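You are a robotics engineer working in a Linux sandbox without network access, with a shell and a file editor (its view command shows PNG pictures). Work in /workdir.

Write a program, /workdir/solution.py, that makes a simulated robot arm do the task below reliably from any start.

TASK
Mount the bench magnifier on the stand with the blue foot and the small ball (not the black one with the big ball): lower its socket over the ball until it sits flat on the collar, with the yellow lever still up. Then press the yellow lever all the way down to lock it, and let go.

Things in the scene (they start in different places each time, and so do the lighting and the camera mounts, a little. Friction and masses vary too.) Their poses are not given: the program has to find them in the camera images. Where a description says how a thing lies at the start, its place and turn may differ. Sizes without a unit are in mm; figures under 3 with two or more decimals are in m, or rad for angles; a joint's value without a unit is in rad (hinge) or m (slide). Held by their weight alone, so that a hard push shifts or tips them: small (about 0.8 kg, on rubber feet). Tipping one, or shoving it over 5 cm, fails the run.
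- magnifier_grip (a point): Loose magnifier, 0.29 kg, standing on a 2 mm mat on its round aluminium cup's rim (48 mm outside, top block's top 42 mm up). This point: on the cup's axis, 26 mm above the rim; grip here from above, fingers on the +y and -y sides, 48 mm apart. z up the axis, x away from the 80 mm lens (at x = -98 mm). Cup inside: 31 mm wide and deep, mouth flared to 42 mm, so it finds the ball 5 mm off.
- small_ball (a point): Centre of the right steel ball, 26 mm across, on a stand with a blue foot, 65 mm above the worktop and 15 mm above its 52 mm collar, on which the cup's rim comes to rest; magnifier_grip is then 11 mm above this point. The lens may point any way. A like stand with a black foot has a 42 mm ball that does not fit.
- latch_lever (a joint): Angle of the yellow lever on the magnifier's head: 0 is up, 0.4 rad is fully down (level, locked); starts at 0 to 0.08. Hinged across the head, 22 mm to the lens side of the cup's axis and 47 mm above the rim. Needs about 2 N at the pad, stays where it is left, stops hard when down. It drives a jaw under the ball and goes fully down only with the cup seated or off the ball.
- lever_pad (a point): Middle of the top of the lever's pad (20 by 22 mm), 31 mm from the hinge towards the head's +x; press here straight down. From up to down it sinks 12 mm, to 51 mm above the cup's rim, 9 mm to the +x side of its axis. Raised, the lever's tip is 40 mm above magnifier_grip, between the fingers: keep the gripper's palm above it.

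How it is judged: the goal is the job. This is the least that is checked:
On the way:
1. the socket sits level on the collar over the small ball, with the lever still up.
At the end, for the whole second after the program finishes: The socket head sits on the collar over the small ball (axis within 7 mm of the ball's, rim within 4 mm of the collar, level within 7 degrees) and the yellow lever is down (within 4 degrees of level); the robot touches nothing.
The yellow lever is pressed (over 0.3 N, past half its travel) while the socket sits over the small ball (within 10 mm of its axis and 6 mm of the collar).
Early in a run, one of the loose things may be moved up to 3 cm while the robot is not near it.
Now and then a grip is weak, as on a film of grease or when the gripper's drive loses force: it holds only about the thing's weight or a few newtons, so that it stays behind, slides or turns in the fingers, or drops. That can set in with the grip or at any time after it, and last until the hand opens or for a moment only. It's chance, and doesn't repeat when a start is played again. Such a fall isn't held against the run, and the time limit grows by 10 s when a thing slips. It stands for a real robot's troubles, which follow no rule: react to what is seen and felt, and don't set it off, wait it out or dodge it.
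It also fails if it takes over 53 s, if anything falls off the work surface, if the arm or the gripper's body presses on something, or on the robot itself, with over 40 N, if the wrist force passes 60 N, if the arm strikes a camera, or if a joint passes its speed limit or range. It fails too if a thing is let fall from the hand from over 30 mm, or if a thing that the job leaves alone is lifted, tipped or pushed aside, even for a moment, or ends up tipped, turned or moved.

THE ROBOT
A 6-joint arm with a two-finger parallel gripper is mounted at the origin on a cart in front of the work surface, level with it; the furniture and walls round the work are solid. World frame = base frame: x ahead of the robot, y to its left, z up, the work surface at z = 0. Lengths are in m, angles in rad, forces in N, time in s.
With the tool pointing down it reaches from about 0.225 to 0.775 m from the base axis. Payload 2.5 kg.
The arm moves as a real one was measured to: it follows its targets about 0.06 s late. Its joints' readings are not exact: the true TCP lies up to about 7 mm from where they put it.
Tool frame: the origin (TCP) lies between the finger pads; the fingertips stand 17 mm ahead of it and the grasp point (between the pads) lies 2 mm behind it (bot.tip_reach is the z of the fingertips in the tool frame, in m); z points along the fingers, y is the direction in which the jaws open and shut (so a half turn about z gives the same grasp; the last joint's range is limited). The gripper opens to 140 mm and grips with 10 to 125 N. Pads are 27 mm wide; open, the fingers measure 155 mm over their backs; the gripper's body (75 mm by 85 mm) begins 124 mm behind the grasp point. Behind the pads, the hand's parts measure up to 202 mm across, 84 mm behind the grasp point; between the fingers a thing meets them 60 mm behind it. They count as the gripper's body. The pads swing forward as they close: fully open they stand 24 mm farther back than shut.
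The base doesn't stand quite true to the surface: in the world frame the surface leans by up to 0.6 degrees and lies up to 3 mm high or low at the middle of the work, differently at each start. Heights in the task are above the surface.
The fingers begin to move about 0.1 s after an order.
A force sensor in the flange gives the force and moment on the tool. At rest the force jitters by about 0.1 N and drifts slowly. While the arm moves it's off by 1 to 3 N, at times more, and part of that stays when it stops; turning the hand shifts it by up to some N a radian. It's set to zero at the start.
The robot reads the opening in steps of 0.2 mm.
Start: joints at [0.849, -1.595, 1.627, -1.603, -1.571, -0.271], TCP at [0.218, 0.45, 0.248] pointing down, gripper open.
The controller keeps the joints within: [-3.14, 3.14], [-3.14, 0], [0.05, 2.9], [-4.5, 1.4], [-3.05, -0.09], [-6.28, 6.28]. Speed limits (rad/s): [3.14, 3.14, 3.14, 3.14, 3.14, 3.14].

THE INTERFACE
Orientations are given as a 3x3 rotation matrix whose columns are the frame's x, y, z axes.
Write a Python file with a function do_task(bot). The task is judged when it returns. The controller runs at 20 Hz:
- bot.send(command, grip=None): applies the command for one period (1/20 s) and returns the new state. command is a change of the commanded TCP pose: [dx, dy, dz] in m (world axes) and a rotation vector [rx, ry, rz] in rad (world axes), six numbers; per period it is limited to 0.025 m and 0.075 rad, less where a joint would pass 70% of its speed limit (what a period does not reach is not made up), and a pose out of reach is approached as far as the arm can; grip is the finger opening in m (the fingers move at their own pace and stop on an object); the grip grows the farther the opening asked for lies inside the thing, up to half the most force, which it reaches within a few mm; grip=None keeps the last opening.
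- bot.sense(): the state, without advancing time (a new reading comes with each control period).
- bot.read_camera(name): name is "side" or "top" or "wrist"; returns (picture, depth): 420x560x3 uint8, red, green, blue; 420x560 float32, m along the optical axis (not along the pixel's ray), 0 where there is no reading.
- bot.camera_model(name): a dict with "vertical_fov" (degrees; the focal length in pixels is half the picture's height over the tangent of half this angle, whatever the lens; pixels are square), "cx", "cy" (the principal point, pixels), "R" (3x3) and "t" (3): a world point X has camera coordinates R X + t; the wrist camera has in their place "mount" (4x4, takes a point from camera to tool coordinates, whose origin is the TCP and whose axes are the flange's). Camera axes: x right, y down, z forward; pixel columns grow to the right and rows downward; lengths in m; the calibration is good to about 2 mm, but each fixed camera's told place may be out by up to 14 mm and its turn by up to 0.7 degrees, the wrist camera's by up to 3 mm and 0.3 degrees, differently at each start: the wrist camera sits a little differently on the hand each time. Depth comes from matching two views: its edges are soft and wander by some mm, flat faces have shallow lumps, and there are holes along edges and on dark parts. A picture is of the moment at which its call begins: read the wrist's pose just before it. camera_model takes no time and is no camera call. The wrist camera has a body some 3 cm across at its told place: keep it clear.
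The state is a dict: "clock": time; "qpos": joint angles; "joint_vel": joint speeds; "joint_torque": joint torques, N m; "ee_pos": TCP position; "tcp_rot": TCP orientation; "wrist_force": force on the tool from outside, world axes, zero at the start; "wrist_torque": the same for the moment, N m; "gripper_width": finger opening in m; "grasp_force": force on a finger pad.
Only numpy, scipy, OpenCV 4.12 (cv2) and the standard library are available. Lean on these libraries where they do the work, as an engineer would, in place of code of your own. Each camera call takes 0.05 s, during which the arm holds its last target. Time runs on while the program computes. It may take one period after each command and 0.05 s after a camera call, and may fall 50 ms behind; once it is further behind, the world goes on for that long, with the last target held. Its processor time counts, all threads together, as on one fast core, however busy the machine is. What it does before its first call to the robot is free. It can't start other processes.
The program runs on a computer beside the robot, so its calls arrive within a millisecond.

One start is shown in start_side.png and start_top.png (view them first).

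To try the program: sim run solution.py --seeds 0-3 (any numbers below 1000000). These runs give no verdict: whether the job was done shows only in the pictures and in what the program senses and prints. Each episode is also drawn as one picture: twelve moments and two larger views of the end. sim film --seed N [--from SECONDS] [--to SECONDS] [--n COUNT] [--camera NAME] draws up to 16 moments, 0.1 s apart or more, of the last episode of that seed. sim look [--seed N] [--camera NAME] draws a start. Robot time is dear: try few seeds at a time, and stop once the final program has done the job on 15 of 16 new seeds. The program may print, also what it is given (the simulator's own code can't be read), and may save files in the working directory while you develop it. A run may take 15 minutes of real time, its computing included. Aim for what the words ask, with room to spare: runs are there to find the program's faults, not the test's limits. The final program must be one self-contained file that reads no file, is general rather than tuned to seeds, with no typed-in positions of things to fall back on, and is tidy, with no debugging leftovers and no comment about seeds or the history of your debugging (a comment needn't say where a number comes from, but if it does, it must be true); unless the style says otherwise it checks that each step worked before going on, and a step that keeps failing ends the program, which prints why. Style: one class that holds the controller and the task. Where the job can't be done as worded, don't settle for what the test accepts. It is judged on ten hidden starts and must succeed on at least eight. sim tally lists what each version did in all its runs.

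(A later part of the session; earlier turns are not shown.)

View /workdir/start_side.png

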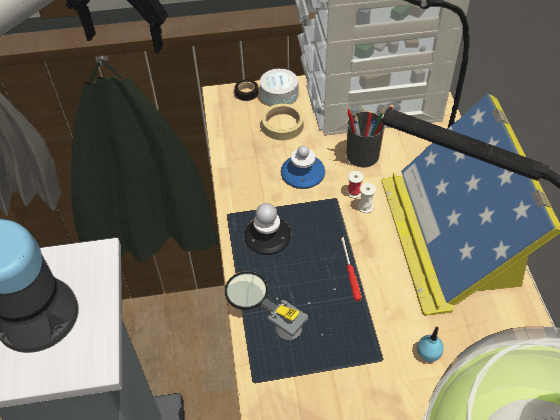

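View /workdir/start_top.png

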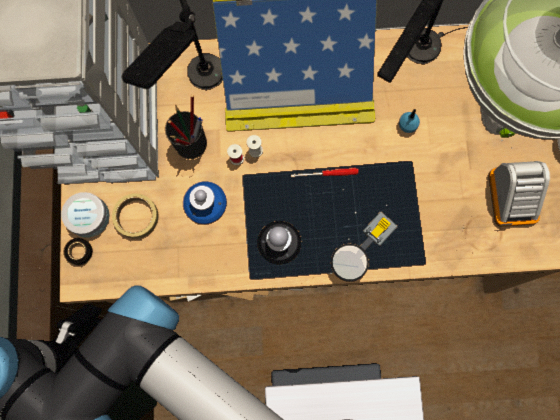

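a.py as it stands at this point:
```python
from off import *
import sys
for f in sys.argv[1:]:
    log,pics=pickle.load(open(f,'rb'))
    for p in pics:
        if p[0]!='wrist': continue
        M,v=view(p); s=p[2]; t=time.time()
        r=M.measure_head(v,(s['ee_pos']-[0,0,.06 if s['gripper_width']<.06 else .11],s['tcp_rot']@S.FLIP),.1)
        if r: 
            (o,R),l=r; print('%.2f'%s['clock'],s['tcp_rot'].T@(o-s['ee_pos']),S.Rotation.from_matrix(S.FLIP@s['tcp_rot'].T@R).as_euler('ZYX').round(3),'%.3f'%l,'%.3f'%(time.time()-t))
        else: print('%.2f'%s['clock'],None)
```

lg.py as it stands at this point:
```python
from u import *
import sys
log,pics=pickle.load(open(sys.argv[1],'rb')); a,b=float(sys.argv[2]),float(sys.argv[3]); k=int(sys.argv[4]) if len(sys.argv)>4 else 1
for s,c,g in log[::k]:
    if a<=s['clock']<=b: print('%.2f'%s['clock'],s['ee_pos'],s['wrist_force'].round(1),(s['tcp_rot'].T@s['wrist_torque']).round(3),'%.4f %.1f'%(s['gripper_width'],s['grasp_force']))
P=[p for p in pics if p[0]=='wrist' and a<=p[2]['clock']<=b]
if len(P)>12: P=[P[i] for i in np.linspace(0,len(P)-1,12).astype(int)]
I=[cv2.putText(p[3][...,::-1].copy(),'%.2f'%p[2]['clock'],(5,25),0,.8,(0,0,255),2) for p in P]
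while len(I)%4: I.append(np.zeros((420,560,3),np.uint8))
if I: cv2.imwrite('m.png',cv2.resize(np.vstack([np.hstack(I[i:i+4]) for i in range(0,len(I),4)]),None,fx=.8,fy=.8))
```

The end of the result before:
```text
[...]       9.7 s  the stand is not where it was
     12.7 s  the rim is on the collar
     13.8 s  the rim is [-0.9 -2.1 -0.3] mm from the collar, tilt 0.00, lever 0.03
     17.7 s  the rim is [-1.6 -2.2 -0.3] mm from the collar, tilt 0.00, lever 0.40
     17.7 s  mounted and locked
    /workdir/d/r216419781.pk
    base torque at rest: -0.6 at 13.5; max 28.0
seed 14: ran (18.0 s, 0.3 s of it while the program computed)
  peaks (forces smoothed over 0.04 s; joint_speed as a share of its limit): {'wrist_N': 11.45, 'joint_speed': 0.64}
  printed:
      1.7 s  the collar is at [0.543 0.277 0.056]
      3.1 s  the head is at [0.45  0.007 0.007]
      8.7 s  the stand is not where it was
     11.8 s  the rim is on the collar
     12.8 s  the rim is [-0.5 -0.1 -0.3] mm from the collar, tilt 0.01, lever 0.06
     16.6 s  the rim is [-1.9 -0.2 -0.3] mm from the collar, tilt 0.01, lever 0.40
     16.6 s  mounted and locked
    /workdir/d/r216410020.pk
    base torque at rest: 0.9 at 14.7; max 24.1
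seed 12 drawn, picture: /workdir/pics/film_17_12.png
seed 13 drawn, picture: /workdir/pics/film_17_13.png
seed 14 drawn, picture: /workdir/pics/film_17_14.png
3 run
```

```bash
cd /workdir; python3 a.py d/r216445516.pk | head -9; python3 lg.py d/r216445516.pk 6.2 8.6 2; python3 lg.py d/r216312074.pk 6.8 8.8 1
cat > drop.py <<'E'

import random as _r
_send=_Rec.send
def _s(s,c,g=None):
    st=s.b.sense()
    if not hasattr(s,'y'): s.y=_r.Random(_t.time()).uniform(-0.02,0.24); s.n=0
    if s.n==0 and st['grasp_force']>30 and st['ee_pos'][2]>.12 and st['ee_pos'][1]>s.y: s.n=1; print('DROP',st['clock'],st['ee_pos'])
    if 0<s.n<8: g=0.0482 if s.n<7 else 0.04; s.n+=1
    return _send(s,c,g)
_Rec.send=_s
E
cat solution.py hook.py drop.py > devd.py; sim run devd.py --seeds 15-20
```

```text
1.55 None
3.15 [0.0724 0.0048 0.1398] [-2.83   0.005  0.006] 0.030 0.028
5.75 [0.0023 0.0004 0.1007] [0.001 0.007 0.012] 0.017 0.022
7.20 [ 0.     -0.0001  0.0243] [0.004 0.011 0.011] 0.005 0.023
7.50 [0.0026 0.     0.0283] [ 0.006 -0.049  0.006] 0.006 0.024
7.55 [0.0025 0.0003 0.0283] [-0.002 -0.051  0.003] 0.006 0.024
9.60 [0.0011 0.0001 0.1398] [0.013 0.003 0.012] 0.017 0.020
10.15 [-0.0002 -0.0004  0.1008] [-0.001  0.005  0.012] 0.016 0.020
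11.60 [ 0.0001 -0.0002  0.0243] [0.006 0.009 0.013] 0.005 0.023
6.20 [ 0.4961 -0.0579  0.0858] [ 1.4 -0.2  1.5] [-0.042  0.081 -0.079] 0.0700 0.0
6.30 [ 0.496  -0.0578  0.071 ] [ 1.4 -0.   0.1] [-0.046  0.105 -0.082] 0.0700 0.0
6.40 [ 0.4959 -0.0578  0.056 ] [ 2.3 -0.7 -0.2] [-0.03  0.1  -0.09] 0.0700 0.0
6.50 [ 0.4957 -0.0577  0.043 ] [ 1.5 -0.9 -0.8] [-0.037  0.08  -0.078] 0.0700 0.0
6.60 [ 0.4956 -0.0577  0.0358] [ 2.1 -0.5 -0.7] [-0.056  0.096 -0.083] 0.0700 0.0
6.70 [ 0.4957 -0.0577  0.0342] [ 2.1 -0.6  0.7] [-0.016  0.1   -0.077] 0.0700 0.0
6.80 [ 0.4959 -0.0578  0.0344] [ 2.4 -0.3  0.9] [-0.006  0.11  -0.096] 0.0700 0.0
6.90 [ 0.4959 -0.0578  0.0344] [ 2.3 -0.5  0.5] [-0.011  0.101 -0.094] 0.0601 0.0
7.00 [ 0.4962 -0.0579  0.0348] [2.4 0.  4.9] [ 0.152  0.133 -0.095] 0.0460 62.4
7.10 [ 0.4962 -0.0579  0.0348] [2.4 0.  5.7] [ 0.035  0.144 -0.088] 0.0460 62.5
7.20 [ 0.4962 -0.058   0.0348] [ 2.6 -0.2  5.1] [ 0.133  0.141 -0.085] 0.0460 62.8
7.35 [ 0.4953 -0.0576  0.0379] [ 2.5 -0.5 -4.3] [-0.06   0.146 -0.09 ] 0.0458 62.0
7.45 [ 0.496  -0.0578  0.046 ] [ 2.6 -1.1 -0.4] [-0.009  0.025 -0.068] 0.0457 61.9
7.65 [ 0.4957 -0.0577  0.0463] [ 2.1 -0.6 -2.9] [-0.029  0.099 -0.074] 0.0457 62.0
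7.75 [ 0.4957 -0.0577  0.0462] [ 1.9 -0.6 -2.9] [-0.03   0.102 -0.082] 0.0457 62.0
7.85 [ 0.4958 -0.0578  0.045 ] [ 2.3 -0.6 -2.6] [-0.017  0.093 -0.078] 0.0457 62.0
7.95 [ 0.4957 -0.0577  0.0424] [ 2.2 -0.5 -2.5] [-0.011  0.108 -0.073] 0.0457 62.0
8.05 [ 0.4957 -0.0577  0.0399] [ 1.  -0.8  2.1] [-0.011  0.333 -0.08 ] 0.0457 62.3
8.15 [ 0.4961 -0.0578  0.038 ] [0.5 1.3 8.1] [-0.578  0.32  -0.06 ] 0.0457 64.2
8.25 [ 0.4963 -0.0578  0.0366] [1.5 1.9 8.4] [-0.656  0.2   -0.058] 0.0457 66.6
8.35 [ 0.4963 -0.0578  0.0352] [1.1 1.8 8.8] [-0.684  0.125 -0.06 ] 0.0458 69.1
8.45 [ 0.4963 -0.0577  0.0338] [1.9 2.  8.8] [-0.586  0.037 -0.065] 0.0458 71.5
8.55 [ 0.496  -0.0578  0.0334] [ 1.7 -0.   0.2] [-0.022  0.124 -0.071] 0.0557 0.0
6.80 [ 0.4396 -0.0934  0.1244] [-4.2 -2.1 -3.4] [ 0.009  0.085 -0.083] 0.0460 62.1
6.85 [ 0.4397 -0.0935  0.1307] [-4.1 -2.  -3. ] [ 0.02   0.075 -0.099] 0.0460 62.1
6.90 [ 0.4397 -0.0935  0.1354] [-3.7 -1.7 -3. ] [-0.005  0.083 -0.074] 0.0460 62.1
6.95 [ 0.4397 -0.0935  0.1385] [-4.2 -2.2 -2.9] [-0.005  0.076 -0.093] 0.0460 62.1
7.00 [ 0.4397 -0.0935  0.1399] [-5.  -2.  -2.9] [ 0.01   0.068 -0.092] 0.0460 62.1
7.05 [ 0.4396 -0.0934  0.1401] [-4.5 -1.8 -3.9] [-0.002  0.051 -0.092] 0.0460 62.1
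7.15 [ 0.4396 -0.0929  0.1399] [-4.7 -3.5 -4.6] [-0.185  0.101 -0.096] 0.0460 62.1
7.20 [ 0.4404 -0.091   0.1399] [-4.2 -3.6 -4.5] [-0.209  0.118 -0.085] 0.0460 62.1
7.25 [ 0.4418 -0.0872  0.1398] [-5.1 -3.5 -4.9] [-0.217  0.121 -0.084] 0.0460 62.1
7.30 [ 0.4441 -0.0815  0.1398] [-4.8 -3.9 -3.9] [-0.201  0.113 -0.083] 0.0460 62.1
7.35 [ 0.4476 -0.0728  0.1398] [-5.8 -6.8 -3.6] [-0.758  0.266 -0.093] 0.0460 62.2
7.45 [ 0.4542 -0.0558  0.1398] [ -7.8 -10.8  -3. ] [-1.613  0.393 -0.101] 0.0460 62.4
7.50 [ 0.4599 -0.0415  0.1399] [-4.1 -2.1 -4.6] [ 0.266  0.026 -0.071] 0.0460 62.4
7.55 [ 0.4652 -0.0276  0.1399] [-4.5 -1.6 -4. ] [ 0.09   0.03  -0.096] 0.0460 62.4
7.60 [ 0.4703 -0.0144  0.1399] [-5.  -1.8 -4.2] [ 0.021  0.052 -0.089] 0.0460 62.4
7.65 [ 0.476  -0.0001  0.1399] [-5.7 -6.3 -3.6] [-0.674  0.139 -0.083] 0.0460 62.4
7.75 [0.4843 0.0216 0.1398] [ -8.  -10.5  -4.3] [-1.691  0.131 -0.097] 0.0460 62.5
7.80 [0.4902 0.0364 0.1398] [-2.3 -0.3 -4.9] [ 0.355  0.056 -0.088] 0.0460 62.5
7.85 [0.4957 0.0503 0.1399] [-2.4 -1.3 -5.6] [ 0.097  0.057 -0.085] 0.0460 62.5
7.90 [0.5008 0.0635 0.1399] [-3.2 -1.7 -4.7] [ 0.02   0.045 -0.081] 0.0460 62.6
7.95 [0.5064 0.0778 0.1398] [-4.3 -5.8 -4.4] [-0.677  0.029 -0.08 ] 0.0460 62.5
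8.05 [0.5147 0.0995 0.1397] [ -5.5 -11.   -4.7] [-1.718 -0.114 -0.089] 0.0460 62.6
8.10 [0.5207 0.1142 0.1398] [-3.  -1.4 -3.9] [ 0.369  0.112 -0.088] 0.0460 62.6
8.15 [0.5261 0.1282 0.1399] [-2.3 -1.6 -4.3] [ 0.1    0.064 -0.088] 0.0460 62.6
8.20 [0.5312 0.1413 0.1398] [-1.7 -3.7 -4.9] [ 0.015  0.058 -0.081] 0.0460 62.6
8.25 [0.537  0.1555 0.1398] [-1.7 -7.2 -2.6] [-0.697  0.038 -0.069] 0.0460 62.6
8.35 [0.5454 0.1772 0.1396] [ -4.6 -11.6  -4.7] [-1.747 -0.143 -0.083] 0.0460 62.6
8.40 [0.5513 0.192  0.1397] [-2.6 -0.7 -4.9] [ 0.345  0.02  -0.066] 0.0460 62.6
8.45 [0.5566 0.206  0.1397] [-2.8 -2.6 -5.9] [ 0.086 -0.092 -0.075] 0.0460 62.6
8.50 [0.5614 0.2188 0.1397] [-3.5 -0.6 -2.7] [ 0.213 -0.121 -0.069] 0.0460 62.6
8.55 [0.566  0.2306 0.1397] [-3.1 -4.7 -3. ] [-0.168 -0.215 -0.066] 0.0460 62.6
8.65 [0.5712 0.2447 0.1395] [-3.9 -6.2 -4.6] [-0.776 -0.403 -0.071] 0.0460 62.6
8.70 [0.5739 0.2511 0.1396] [-2.7  0.6 -3.9] [ 0.435 -0.143 -0.068] 0.0460 62.6
8.75 [0.5755 0.2553 0.1397] [-2.7 -1.1 -3.5] [ 0.292 -0.207 -0.072] 0.0460 62.6
8.80 [0.5761 0.257  0.1396] [-2.6 -1.1 -3.7] [ 0.23  -0.222 -0.076] 0.0460 62.6
seed 15: ran (17.75 s, 0.2 s of it while the program computed)
  peaks (forces smoothed over 0.04 s; joint_speed as a share of its limit): {'wrist_N': 9.53, 'joint_speed': 0.29}
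  printed:
      1.5 s  the collar is at [0.482 0.253 0.057]
      3.2 s  the head is at [ 0.462 -0.148  0.005]
    DROP 7.8833 [0.4772687  0.15435124 0.14149833]
     11.1 s  the rim is on the collar
     12.1 s  the rim is [ 0.  -0.6 -0.8] mm from the collar, tilt 0.01, lever 0.04
     16.3 s  the rim is [-1.4 -0.4 -0.3] mm from the collar, tilt 0.01, lever 0.40
     16.3 s  mounted and locked
    /workdir/d/r216560655.pk
    base torque at rest: 1.0 at 5.0; max 28.2
seed 16: ran (19.9 s, 0.05 s of it while the program computed)
  peaks (forces smoothed over 0.04 s; joint_speed as a share of its limit): {'wrist_N': 11.03, 'joint_speed': 0.49}
  printed:
      1.5 s  the collar is at [0.519 0.269 0.06 ]
      3.1 s  the head is at [ 0.444 -0.081  0.012]
    DROP 7.9 [0.49276778 0.14961993 0.14436233]
      8.3 s  the head has shifted in the hand or is not seated
      8.3 s  the grip does not hold the head properly: putting it back
     13.7 s  the head is at [0.518 0.27  0.06 ]
     13.7 s  the rim is [-0.2  0.8 -1. ] mm from the collar, tilt 0.01, lever 0.04
     18.4 s  the rim is [-1.2  0.9 -0.3] mm from the collar, tilt 0.01, lever 0.41
     18.4 s  mounted and locked
    /workdir/d/r216563647.pk
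    base torque at rest: 0.7 at 5.7; max 28.7
seed 17: ran (14.88 s, 0.08 s of it while the program computed)
  peaks (forces smoothed over 0.04 s; joint_speed as a share of its limit): {'wrist_N': 9.04, 'joint_speed': 0.54}
  printed:
      1.4 s  the collar is at [0.484 0.295 0.061]
      3.2 s  the head is at [ 0.551 -0.123  0.01 ]
    DROP 8.1333 [0.51864386 0.07838166 0.1457428 ]
      8.6 s  the head has shifted in the hand or is not seated
      8.6 s  the head is not in the hand
      9.3 s  the rim is [ 27.4 -65.8 -30.3] mm from the collar, tilt 0.95, lever 0.11
      9.9 s  the head is not in the hand
    stopped: the fixed cameras do not show the magnifier standing upright
    /workdir/d/r216542258.pk
    base torque at rest: -1.6 at 9.5; max 29.7
seed 18: ran (15.55 s)
  peaks (forces smoothed over 0.04 s; joint_speed as a share of its limit): {'wrist_N': 9.49, 'joint_speed': 0.49}
  printed:
      1.4 s  the collar is at [0.475 0.283 0.06 ]
      3.0 s  the head is at [ 0.436 -0.1    0.01 ]
    DROP 7.55 [0.45192466 0.05275848 0.14411281]
      8.0 s  the head has shifted in the hand or is not seated
      8.0 s  the grip does not hold the head properly: putting it back
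    stopped: the fixed cameras do not show the magnifier standing upright
    /workdir/d/r216547672.pk
    base torque at rest: -0.5 at 5.8; max 28.8
seed 19: ran (25.1 s)
  peaks (forces smoothed over 0.04 s; joint_speed as a share of its limit): {'wrist_N': 11.47, 'joint_speed': 0.68}
  printed:
      1.4 s  the collar is at [0.428 0.307 0.055]
      3.1 s  the head is at [ 0.412 -0.115  0.004]
    DROP 9.35 [0.42506529 0.24392432 0.1414128 ]
      9.8 s  the head has shifted in the hand or is not seated
      9.8 s  the grip does not hold the head properly: putting it back
     18.5 s  the rim is [ -18.4 -425.6  -51.3] mm from the collar, tilt 0.01, lever 0.10
    stopped: the arm did not get to [0.423 0.307 0.14 ]
    /workdir/d/r216656978.pk
    base torque at rest: 0.9 at 17.4; max 23.7
seed 20: ran (18.07 s, 0.12 s of it while the program computed)
  peaks (forces smoothed over 0.04 s; joint_speed as a share of its limit): {'wrist_N': 11.77, 'joint_speed': 0.55}
  printed:
      1.6 s  the collar is at [0.49  0.244 0.056]
      3.2 s  the head is at [ 0.437 -0.154  0.01 ]
    DROP 7.85 [ 0.45785597 -0.00056685  0.14019871]
     11.6 s  the rim is on the collar
     12.7 s  the rim is [-0.5 -0.8 -0.7] mm from the collar, tilt 0.01, lever -0.00
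     16.6 s  the rim is [-1.5 -0.7 -0.1] mm from the collar, tilt 0.01, lever 0.40
     16.6 s  mounted and locked
    /workdir/d/r216620640.pk
    base torque at rest: 0.9 at 14.4; max 28.6
seed 15 drawn, picture: /workdir/pics/film_23_15.png
seed 16 drawn, picture: /workdir/pics/film_23_16.png
seed 17 drawn, picture: /workdir/pics/film_23_17.png
seed 18 drawn, picture: /workdir/pics/film_23_18.png
seed 19 drawn, picture: /workdir/pics/film_23_19.png
seed 20 drawn, picture: /workdir/pics/film_23_20.png
6 run
```

View /workdir/pics/film_23_17.png

View /workdir/pics/film_23_18.png

```bash
cd /workdir; python3 a.py d/r216656978.pk | tail -32; python3 - <<'E'
import pickle
log,pics=pickle.load(open('/workdir/d/r216656978.pk','rb'))
for s,c,g in log[-70::4]: print('%.2f'%s['clock'],s['ee_pos'].round(4),s['qpos'].round(2),s['joint_vel'].round(2),c.round(3))
E
python3 lg.py d/r216563647.pk 7.8 13.8 4
```

View /workdir/m.png

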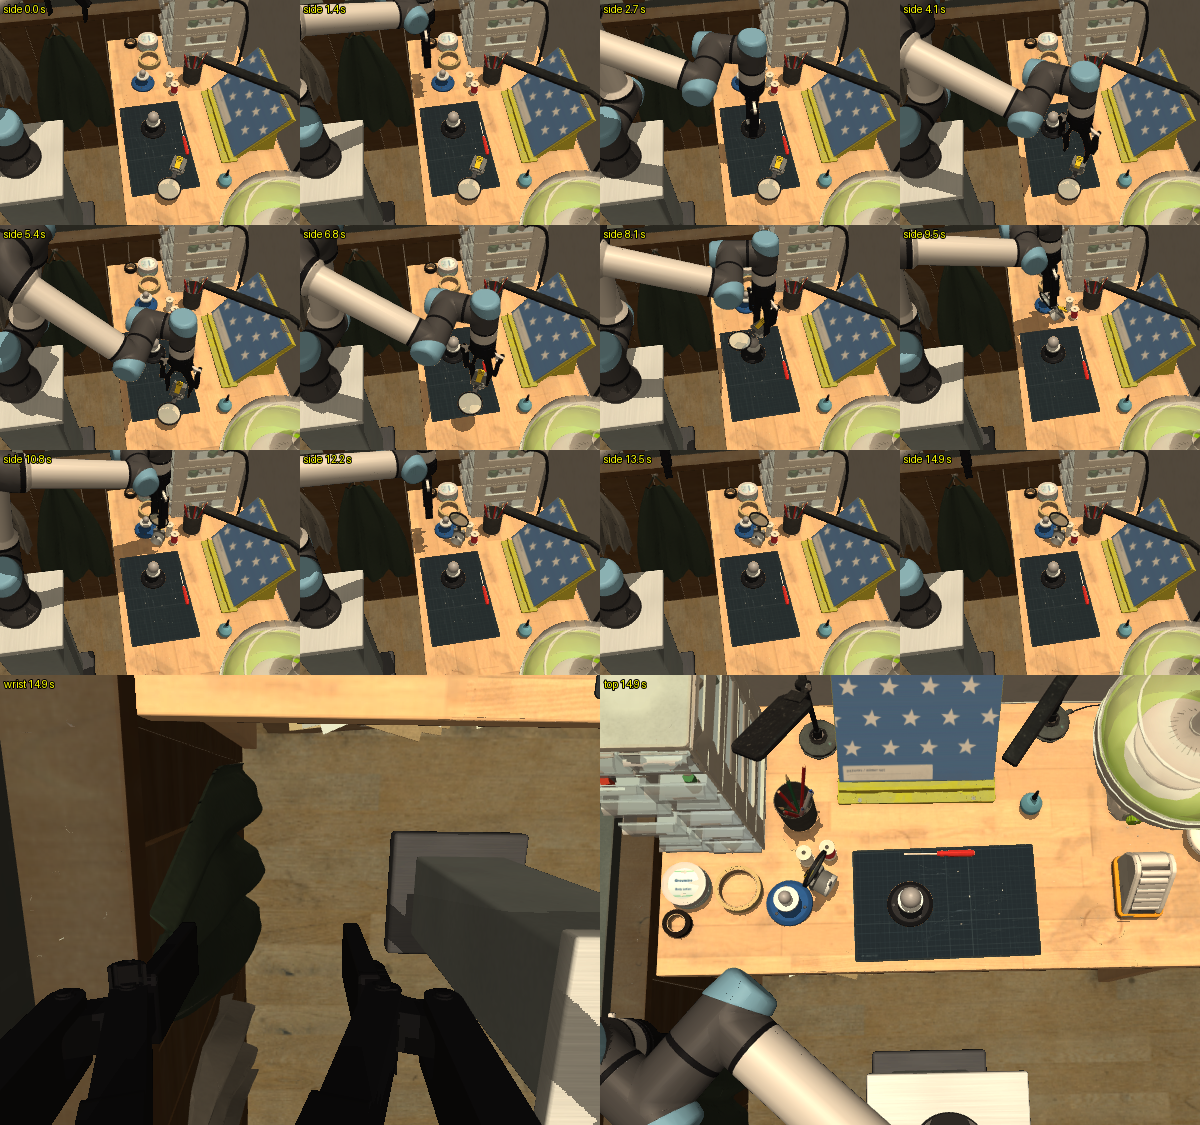

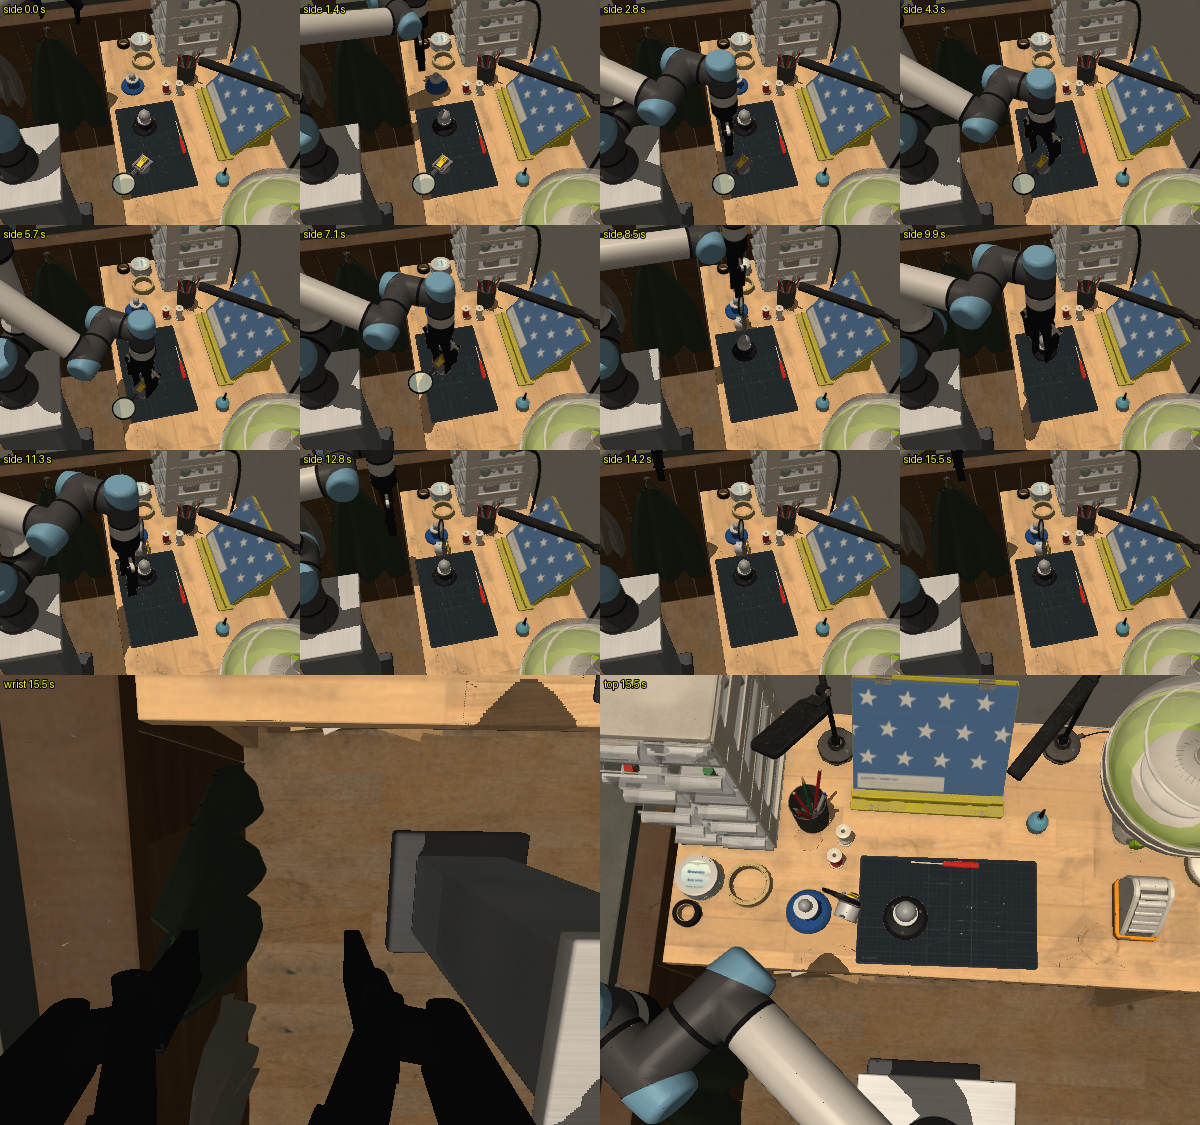

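```text
1.40 None
3.15 [0.038  0.016  0.1457] [ 1.797  0.002 -0.013] 0.053 0.034
5.00 [ 0.0002 -0.0007  0.1009] [ 0.011  0.    -0.011] 0.042 0.028
6.45 [-0.0004 -0.0001  0.0243] [-0.007 -0.    -0.006] 0.039 0.032
6.75 [ 0.0006 -0.0005  0.0263] [-0.004 -0.022  0.001] 0.037 0.030
7.65 [ 0.0008 -0.001   0.0263] [ 0.003 -0.023  0.002] 0.038 0.029
8.00 [ 0.0007 -0.0009  0.0263] [ 0.007 -0.025  0.   ] 0.038 0.024
8.30 [ 0.0008 -0.0008  0.0263] [ 0.008 -0.026 -0.001] 0.038 0.030
8.60 [ 0.0008 -0.0008  0.0263] [ 0.004 -0.026 -0.001] 0.038 0.029
8.90 [ 0.0008 -0.0009  0.0263] [ 0.009 -0.025  0.001] 0.038 0.030
9.20 [ 0.0009 -0.0008  0.0263] [ 0.009 -0.027  0.   ] 0.038 0.031
9.50 [ 0.001  -0.001   0.0266] [-0.004 -0.034  0.002] 0.038 0.029
9.80 None
9.85 None
9.90 None
12.35 None
12.40 None
18.50 [ 0.0027 -0.0016  0.1459] [-0.019 -0.006 -0.005] 0.102 0.020
19.05 [0.0053 0.0022 0.1008] [-0.012 -0.004 -0.011] 0.095 0.019
20.50 [ 0.005  -0.0002  0.0243] [ 0.009  0.001 -0.008] 0.091 0.032
20.80 [ 0.0049 -0.0004  0.0244] [ 0.017  0.003 -0.006] 0.088 0.031
21.70 [ 0.005  -0.0005  0.0244] [-0.01   0.001 -0.008] 0.090 0.031
22.00 [ 0.0051 -0.0006  0.0244] [ 0.012  0.    -0.007] 0.091 0.033
22.30 [ 0.005  -0.0006  0.0244] [-0.01   0.001 -0.006] 0.091 0.031
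22.60 [ 0.0049 -0.0005  0.0244] [ 0.001  0.003 -0.008] 0.091 0.029
22.90 [ 0.0052 -0.0005  0.0244] [ 0.008 -0.001 -0.008] 0.090 0.023
23.20 [ 0.0051 -0.0005  0.0244] [-0.004  0.002 -0.008] 0.090 0.028
23.50 [ 0.0052 -0.0005  0.0244] [ 0.004  0.    -0.008] 0.089 0.031
19.90 [ 0.4092 -0.1237  0.0296] [-0.61 -1.59  2.23 -2.2  -1.57 -2.45] [ 0.    0.07  0.06 -0.13  0.    0.  ] [ 0.     0.    -0.001  0.     0.     0.   ]
20.10 [ 0.4094 -0.1238  0.0282] [-0.61 -1.59  2.23 -2.21 -1.57 -2.45] [-0. -0. -0.  0. -0.  0.] [0. 0. 0. 0. 0. 0.]
20.30 [ 0.4098 -0.1241  0.0287] [-0.61 -1.59  2.23 -2.21 -1.57 -2.45] [-0.  0.  0. -0.  0. -0.] [0. 0. 0. 0. 0. 0.]
20.50 [ 0.4098 -0.1241  0.0287] [-0.61 -1.59  2.23 -2.21 -1.57 -2.45] [ 0. -0.  0. -0.  0.  0.] [0. 0. 0. 0. 0. 0.]
20.75 [ 0.4095 -0.1239  0.0398] [-0.61 -1.61  2.21 -2.17 -1.57 -2.45] [ 0.   -0.05 -0.04  0.07  0.    0.  ] [0. 0. 0. 0. 0. 0.]
21.00 [ 0.409  -0.1235  0.0455] [-0.61 -1.62  2.2  -2.15 -1.57 -2.45] [ 0.   -0.14 -0.13  0.27 -0.   -0.  ] [0.    0.    0.005 0.    0.    0.   ]
21.20 [ 0.4091 -0.1236  0.0756] [-0.61 -1.67  2.15 -2.06 -1.57 -2.45] [-0.   -0.26 -0.34  0.6  -0.    0.  ] [0.   0.   0.01 0.   0.   0.  ]
21.40 [ 0.4094 -0.1238  0.1154] [-0.61 -1.71  2.08 -1.94 -1.57 -2.45] [ 0.   -0.18 -0.35  0.51 -0.   -0.  ] [0.    0.    0.008 0.    0.    0.   ]
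21.60 [ 0.4095 -0.1239  0.1383] [-0.61 -1.73  2.04 -1.88 -1.57 -2.45] [-0.   -0.04 -0.1   0.13 -0.    0.  ] [0.    0.    0.002 0.    0.    0.   ]
21.85 [ 0.4093 -0.1213  0.1397] [-0.61 -1.73  2.03 -1.87 -1.57 -2.43] [ 0.12 -0.04  0.03  0.01  0.    0.38] [ 0.     0.004  0.     0.     0.    -0.016]
22.10 [ 0.4104 -0.0856  0.1397] [-0.53 -1.75  2.05 -1.87 -1.57 -2.2 ] [ 0.49 -0.09  0.07  0.01 -0.02  1.5 ] [ 0.001  0.017  0.     0.     0.    -0.073]
22.30 [ 0.4123 -0.029   0.1397] [-0.4  -1.77  2.06 -1.86 -1.57 -1.83] [ 0.73 -0.03  0.02  0.   -0.    2.03] [ 0.001  0.017  0.     0.     0.    -0.073]
22.55 [0.4142 0.0342 0.1397] [-0.25 -1.76  2.06 -1.86 -1.57 -1.41] [ 0.7   0.08 -0.07 -0.02  0.    1.86] [ 0.     0.013  0.     0.     0.    -0.057]
22.80 [0.4163 0.0964 0.1397] [-0.09 -1.73  2.03 -1.87 -1.57 -0.99] [ 0.77  0.21 -0.17 -0.04  0.    2.05] [ 0.     0.015  0.     0.     0.    -0.064]
23.05 [0.4182 0.1583 0.1397] [ 0.06 -1.68  1.99 -1.88 -1.57 -0.57] [ 0.74  0.31 -0.28 -0.04  0.01  2.09] [ 0.001  0.017  0.     0.     0.    -0.073]
23.30 [0.42   0.2233 0.1396] [ 0.2  -1.61  1.92 -1.88 -1.57 -0.15] [ 0.47  0.28 -0.26 -0.   -0.03  1.51] [ 0.001  0.017  0.     0.     0.    -0.073]
23.50 [0.4217 0.2772 0.1397] [ 0.31 -1.54  1.85 -1.88 -1.57  0.19] [ 0.4   0.28 -0.29  0.01 -0.01  1.26] [ 0.     0.01   0.     0.     0.    -0.045]
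23.75 [0.4222 0.2952 0.1396] [ 0.35 -1.51  1.83 -1.88 -1.57  0.3 ] [ 0.    0.   -0.    0.   -0.    0.01] [0. 0. 0. 0. 0. 0.]
7.80 [0.4864 0.1199 0.1443] [-7.1 -6.9 -4.6] [-1.638 -0.043  0.12 ] 0.0458 62.6
8.00 [0.4988 0.178  0.1443] [-4.3 -1.4 -3.8] [-0.642 -0.16   0.097] 0.0458 62.6
8.25 [0.5121 0.2414 0.1444] [-3.5  1.6 -1.8] [ 0.103 -0.121  0.124] 0.0482 1.0
8.50 [0.5159 0.261  0.1518] [-3.8  2.1 -2.5] [ 0.069 -0.122  0.108] 0.0400 0.0
8.70 [0.5166 0.2609 0.1793] [-3.2  1.7  0.7] [ 0.08  -0.148  0.116] 0.0400 0.0
8.90 [0.5139 0.2497 0.1813] [-3.1  1.5 -0.2] [ 0.187 -0.125  0.118] 0.0400 0.0
9.10 [0.5057 0.211  0.1812] [-3.3  4.2  1.6] [ 0.098 -0.16   0.124] 0.0400 0.0
9.30 [0.4953 0.162  0.1813] [-4.1  2.9 -0.2] [ 0.07  -0.183  0.124] 0.0400 0.0
9.50 [0.485  0.1131 0.1813] [-4.6  2.8 -0.3] [ 0.077 -0.202  0.127] 0.0400 0.0
9.70 [0.4746 0.0643 0.1813] [-5.2  3.8 -0. ] [ 0.079 -0.194  0.132] 0.0400 0.0
9.90 [0.4642 0.0154 0.1813] [-3.   3.1  0.1] [ 0.07  -0.219  0.14 ] 0.0400 0.0
10.10 [ 0.4538 -0.0335  0.1813] [-3.2  3.8 -0.6] [ 0.039 -0.235  0.149] 0.0400 0.0
10.30 [ 0.4458 -0.0712  0.1813] [-4.   2.8  0. ] [-0.062 -0.164  0.129] 0.0400 0.0
10.50 [ 0.4436 -0.0814  0.1813] [-3.6  4.6  0.2] [ 0.031 -0.238  0.154] 0.0400 0.0
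10.70 [ 0.4436 -0.0812  0.1813] [-3.8  4.7 -0. ] [ 0.038 -0.248  0.145] 0.0499 0.0
10.90 [ 0.4436 -0.0812  0.1813] [-3.7  4.9  0.4] [ 0.046 -0.242  0.163] 0.0700 0.0
11.20 [ 0.4414 -0.0812  0.1812] [-3.3  5.1  0.2] [ 0.056 -0.19   0.121] 0.0700 0.0
11.40 [ 0.4295 -0.0812  0.1812] [-2.6  4.3 -1.1] [ 0.05  -0.144  0.126] 0.0700 0.0
11.60 [ 0.4114 -0.0812  0.1813] [-3.8  2.3 -0.7] [ 0.072 -0.165  0.137] 0.0700 0.0
11.80 [ 0.3974 -0.0812  0.1813] [-3.1  2.1 -0.5] [ 0.058 -0.178  0.094] 0.0700 0.0
12.00 [ 0.3936 -0.0812  0.1813] [-3.4  2.2 -0.2] [ 0.064 -0.152  0.105] 0.0700 0.0
12.35 [ 0.3952 -0.0731  0.1812] [-4.6  0.7  0.7] [-0.126 -0.206  0.11 ] 0.0700 0.0
12.55 [ 0.4036 -0.0282  0.1813] [-3.7 -0.9  0. ] [-0.108 -0.188  0.101] 0.0700 0.0
12.75 [0.4164 0.0403 0.1814] [-3.1  0.7 -0.7] [ 0.042 -0.149  0.1  ] 0.0700 0.0
12.95 [0.4291 0.109  0.1814] [-3.7  1.1 -1.6] [ 0.06  -0.131  0.102] 0.0700 0.0
13.15 [0.4419 0.1776 0.1814] [-3.4 -0.  -0.8] [ 0.028 -0.145  0.1  ] 0.0700 0.0
13.35 [0.453  0.2381 0.1813] [-4.7  2.6 -0.1] [ 0.225 -0.105  0.106] 0.0700 0.0
13.55 [0.4574 0.2619 0.1812] [-3.1  2.3  0.2] [ 0.224 -0.12   0.106] 0.0700 0.0
```

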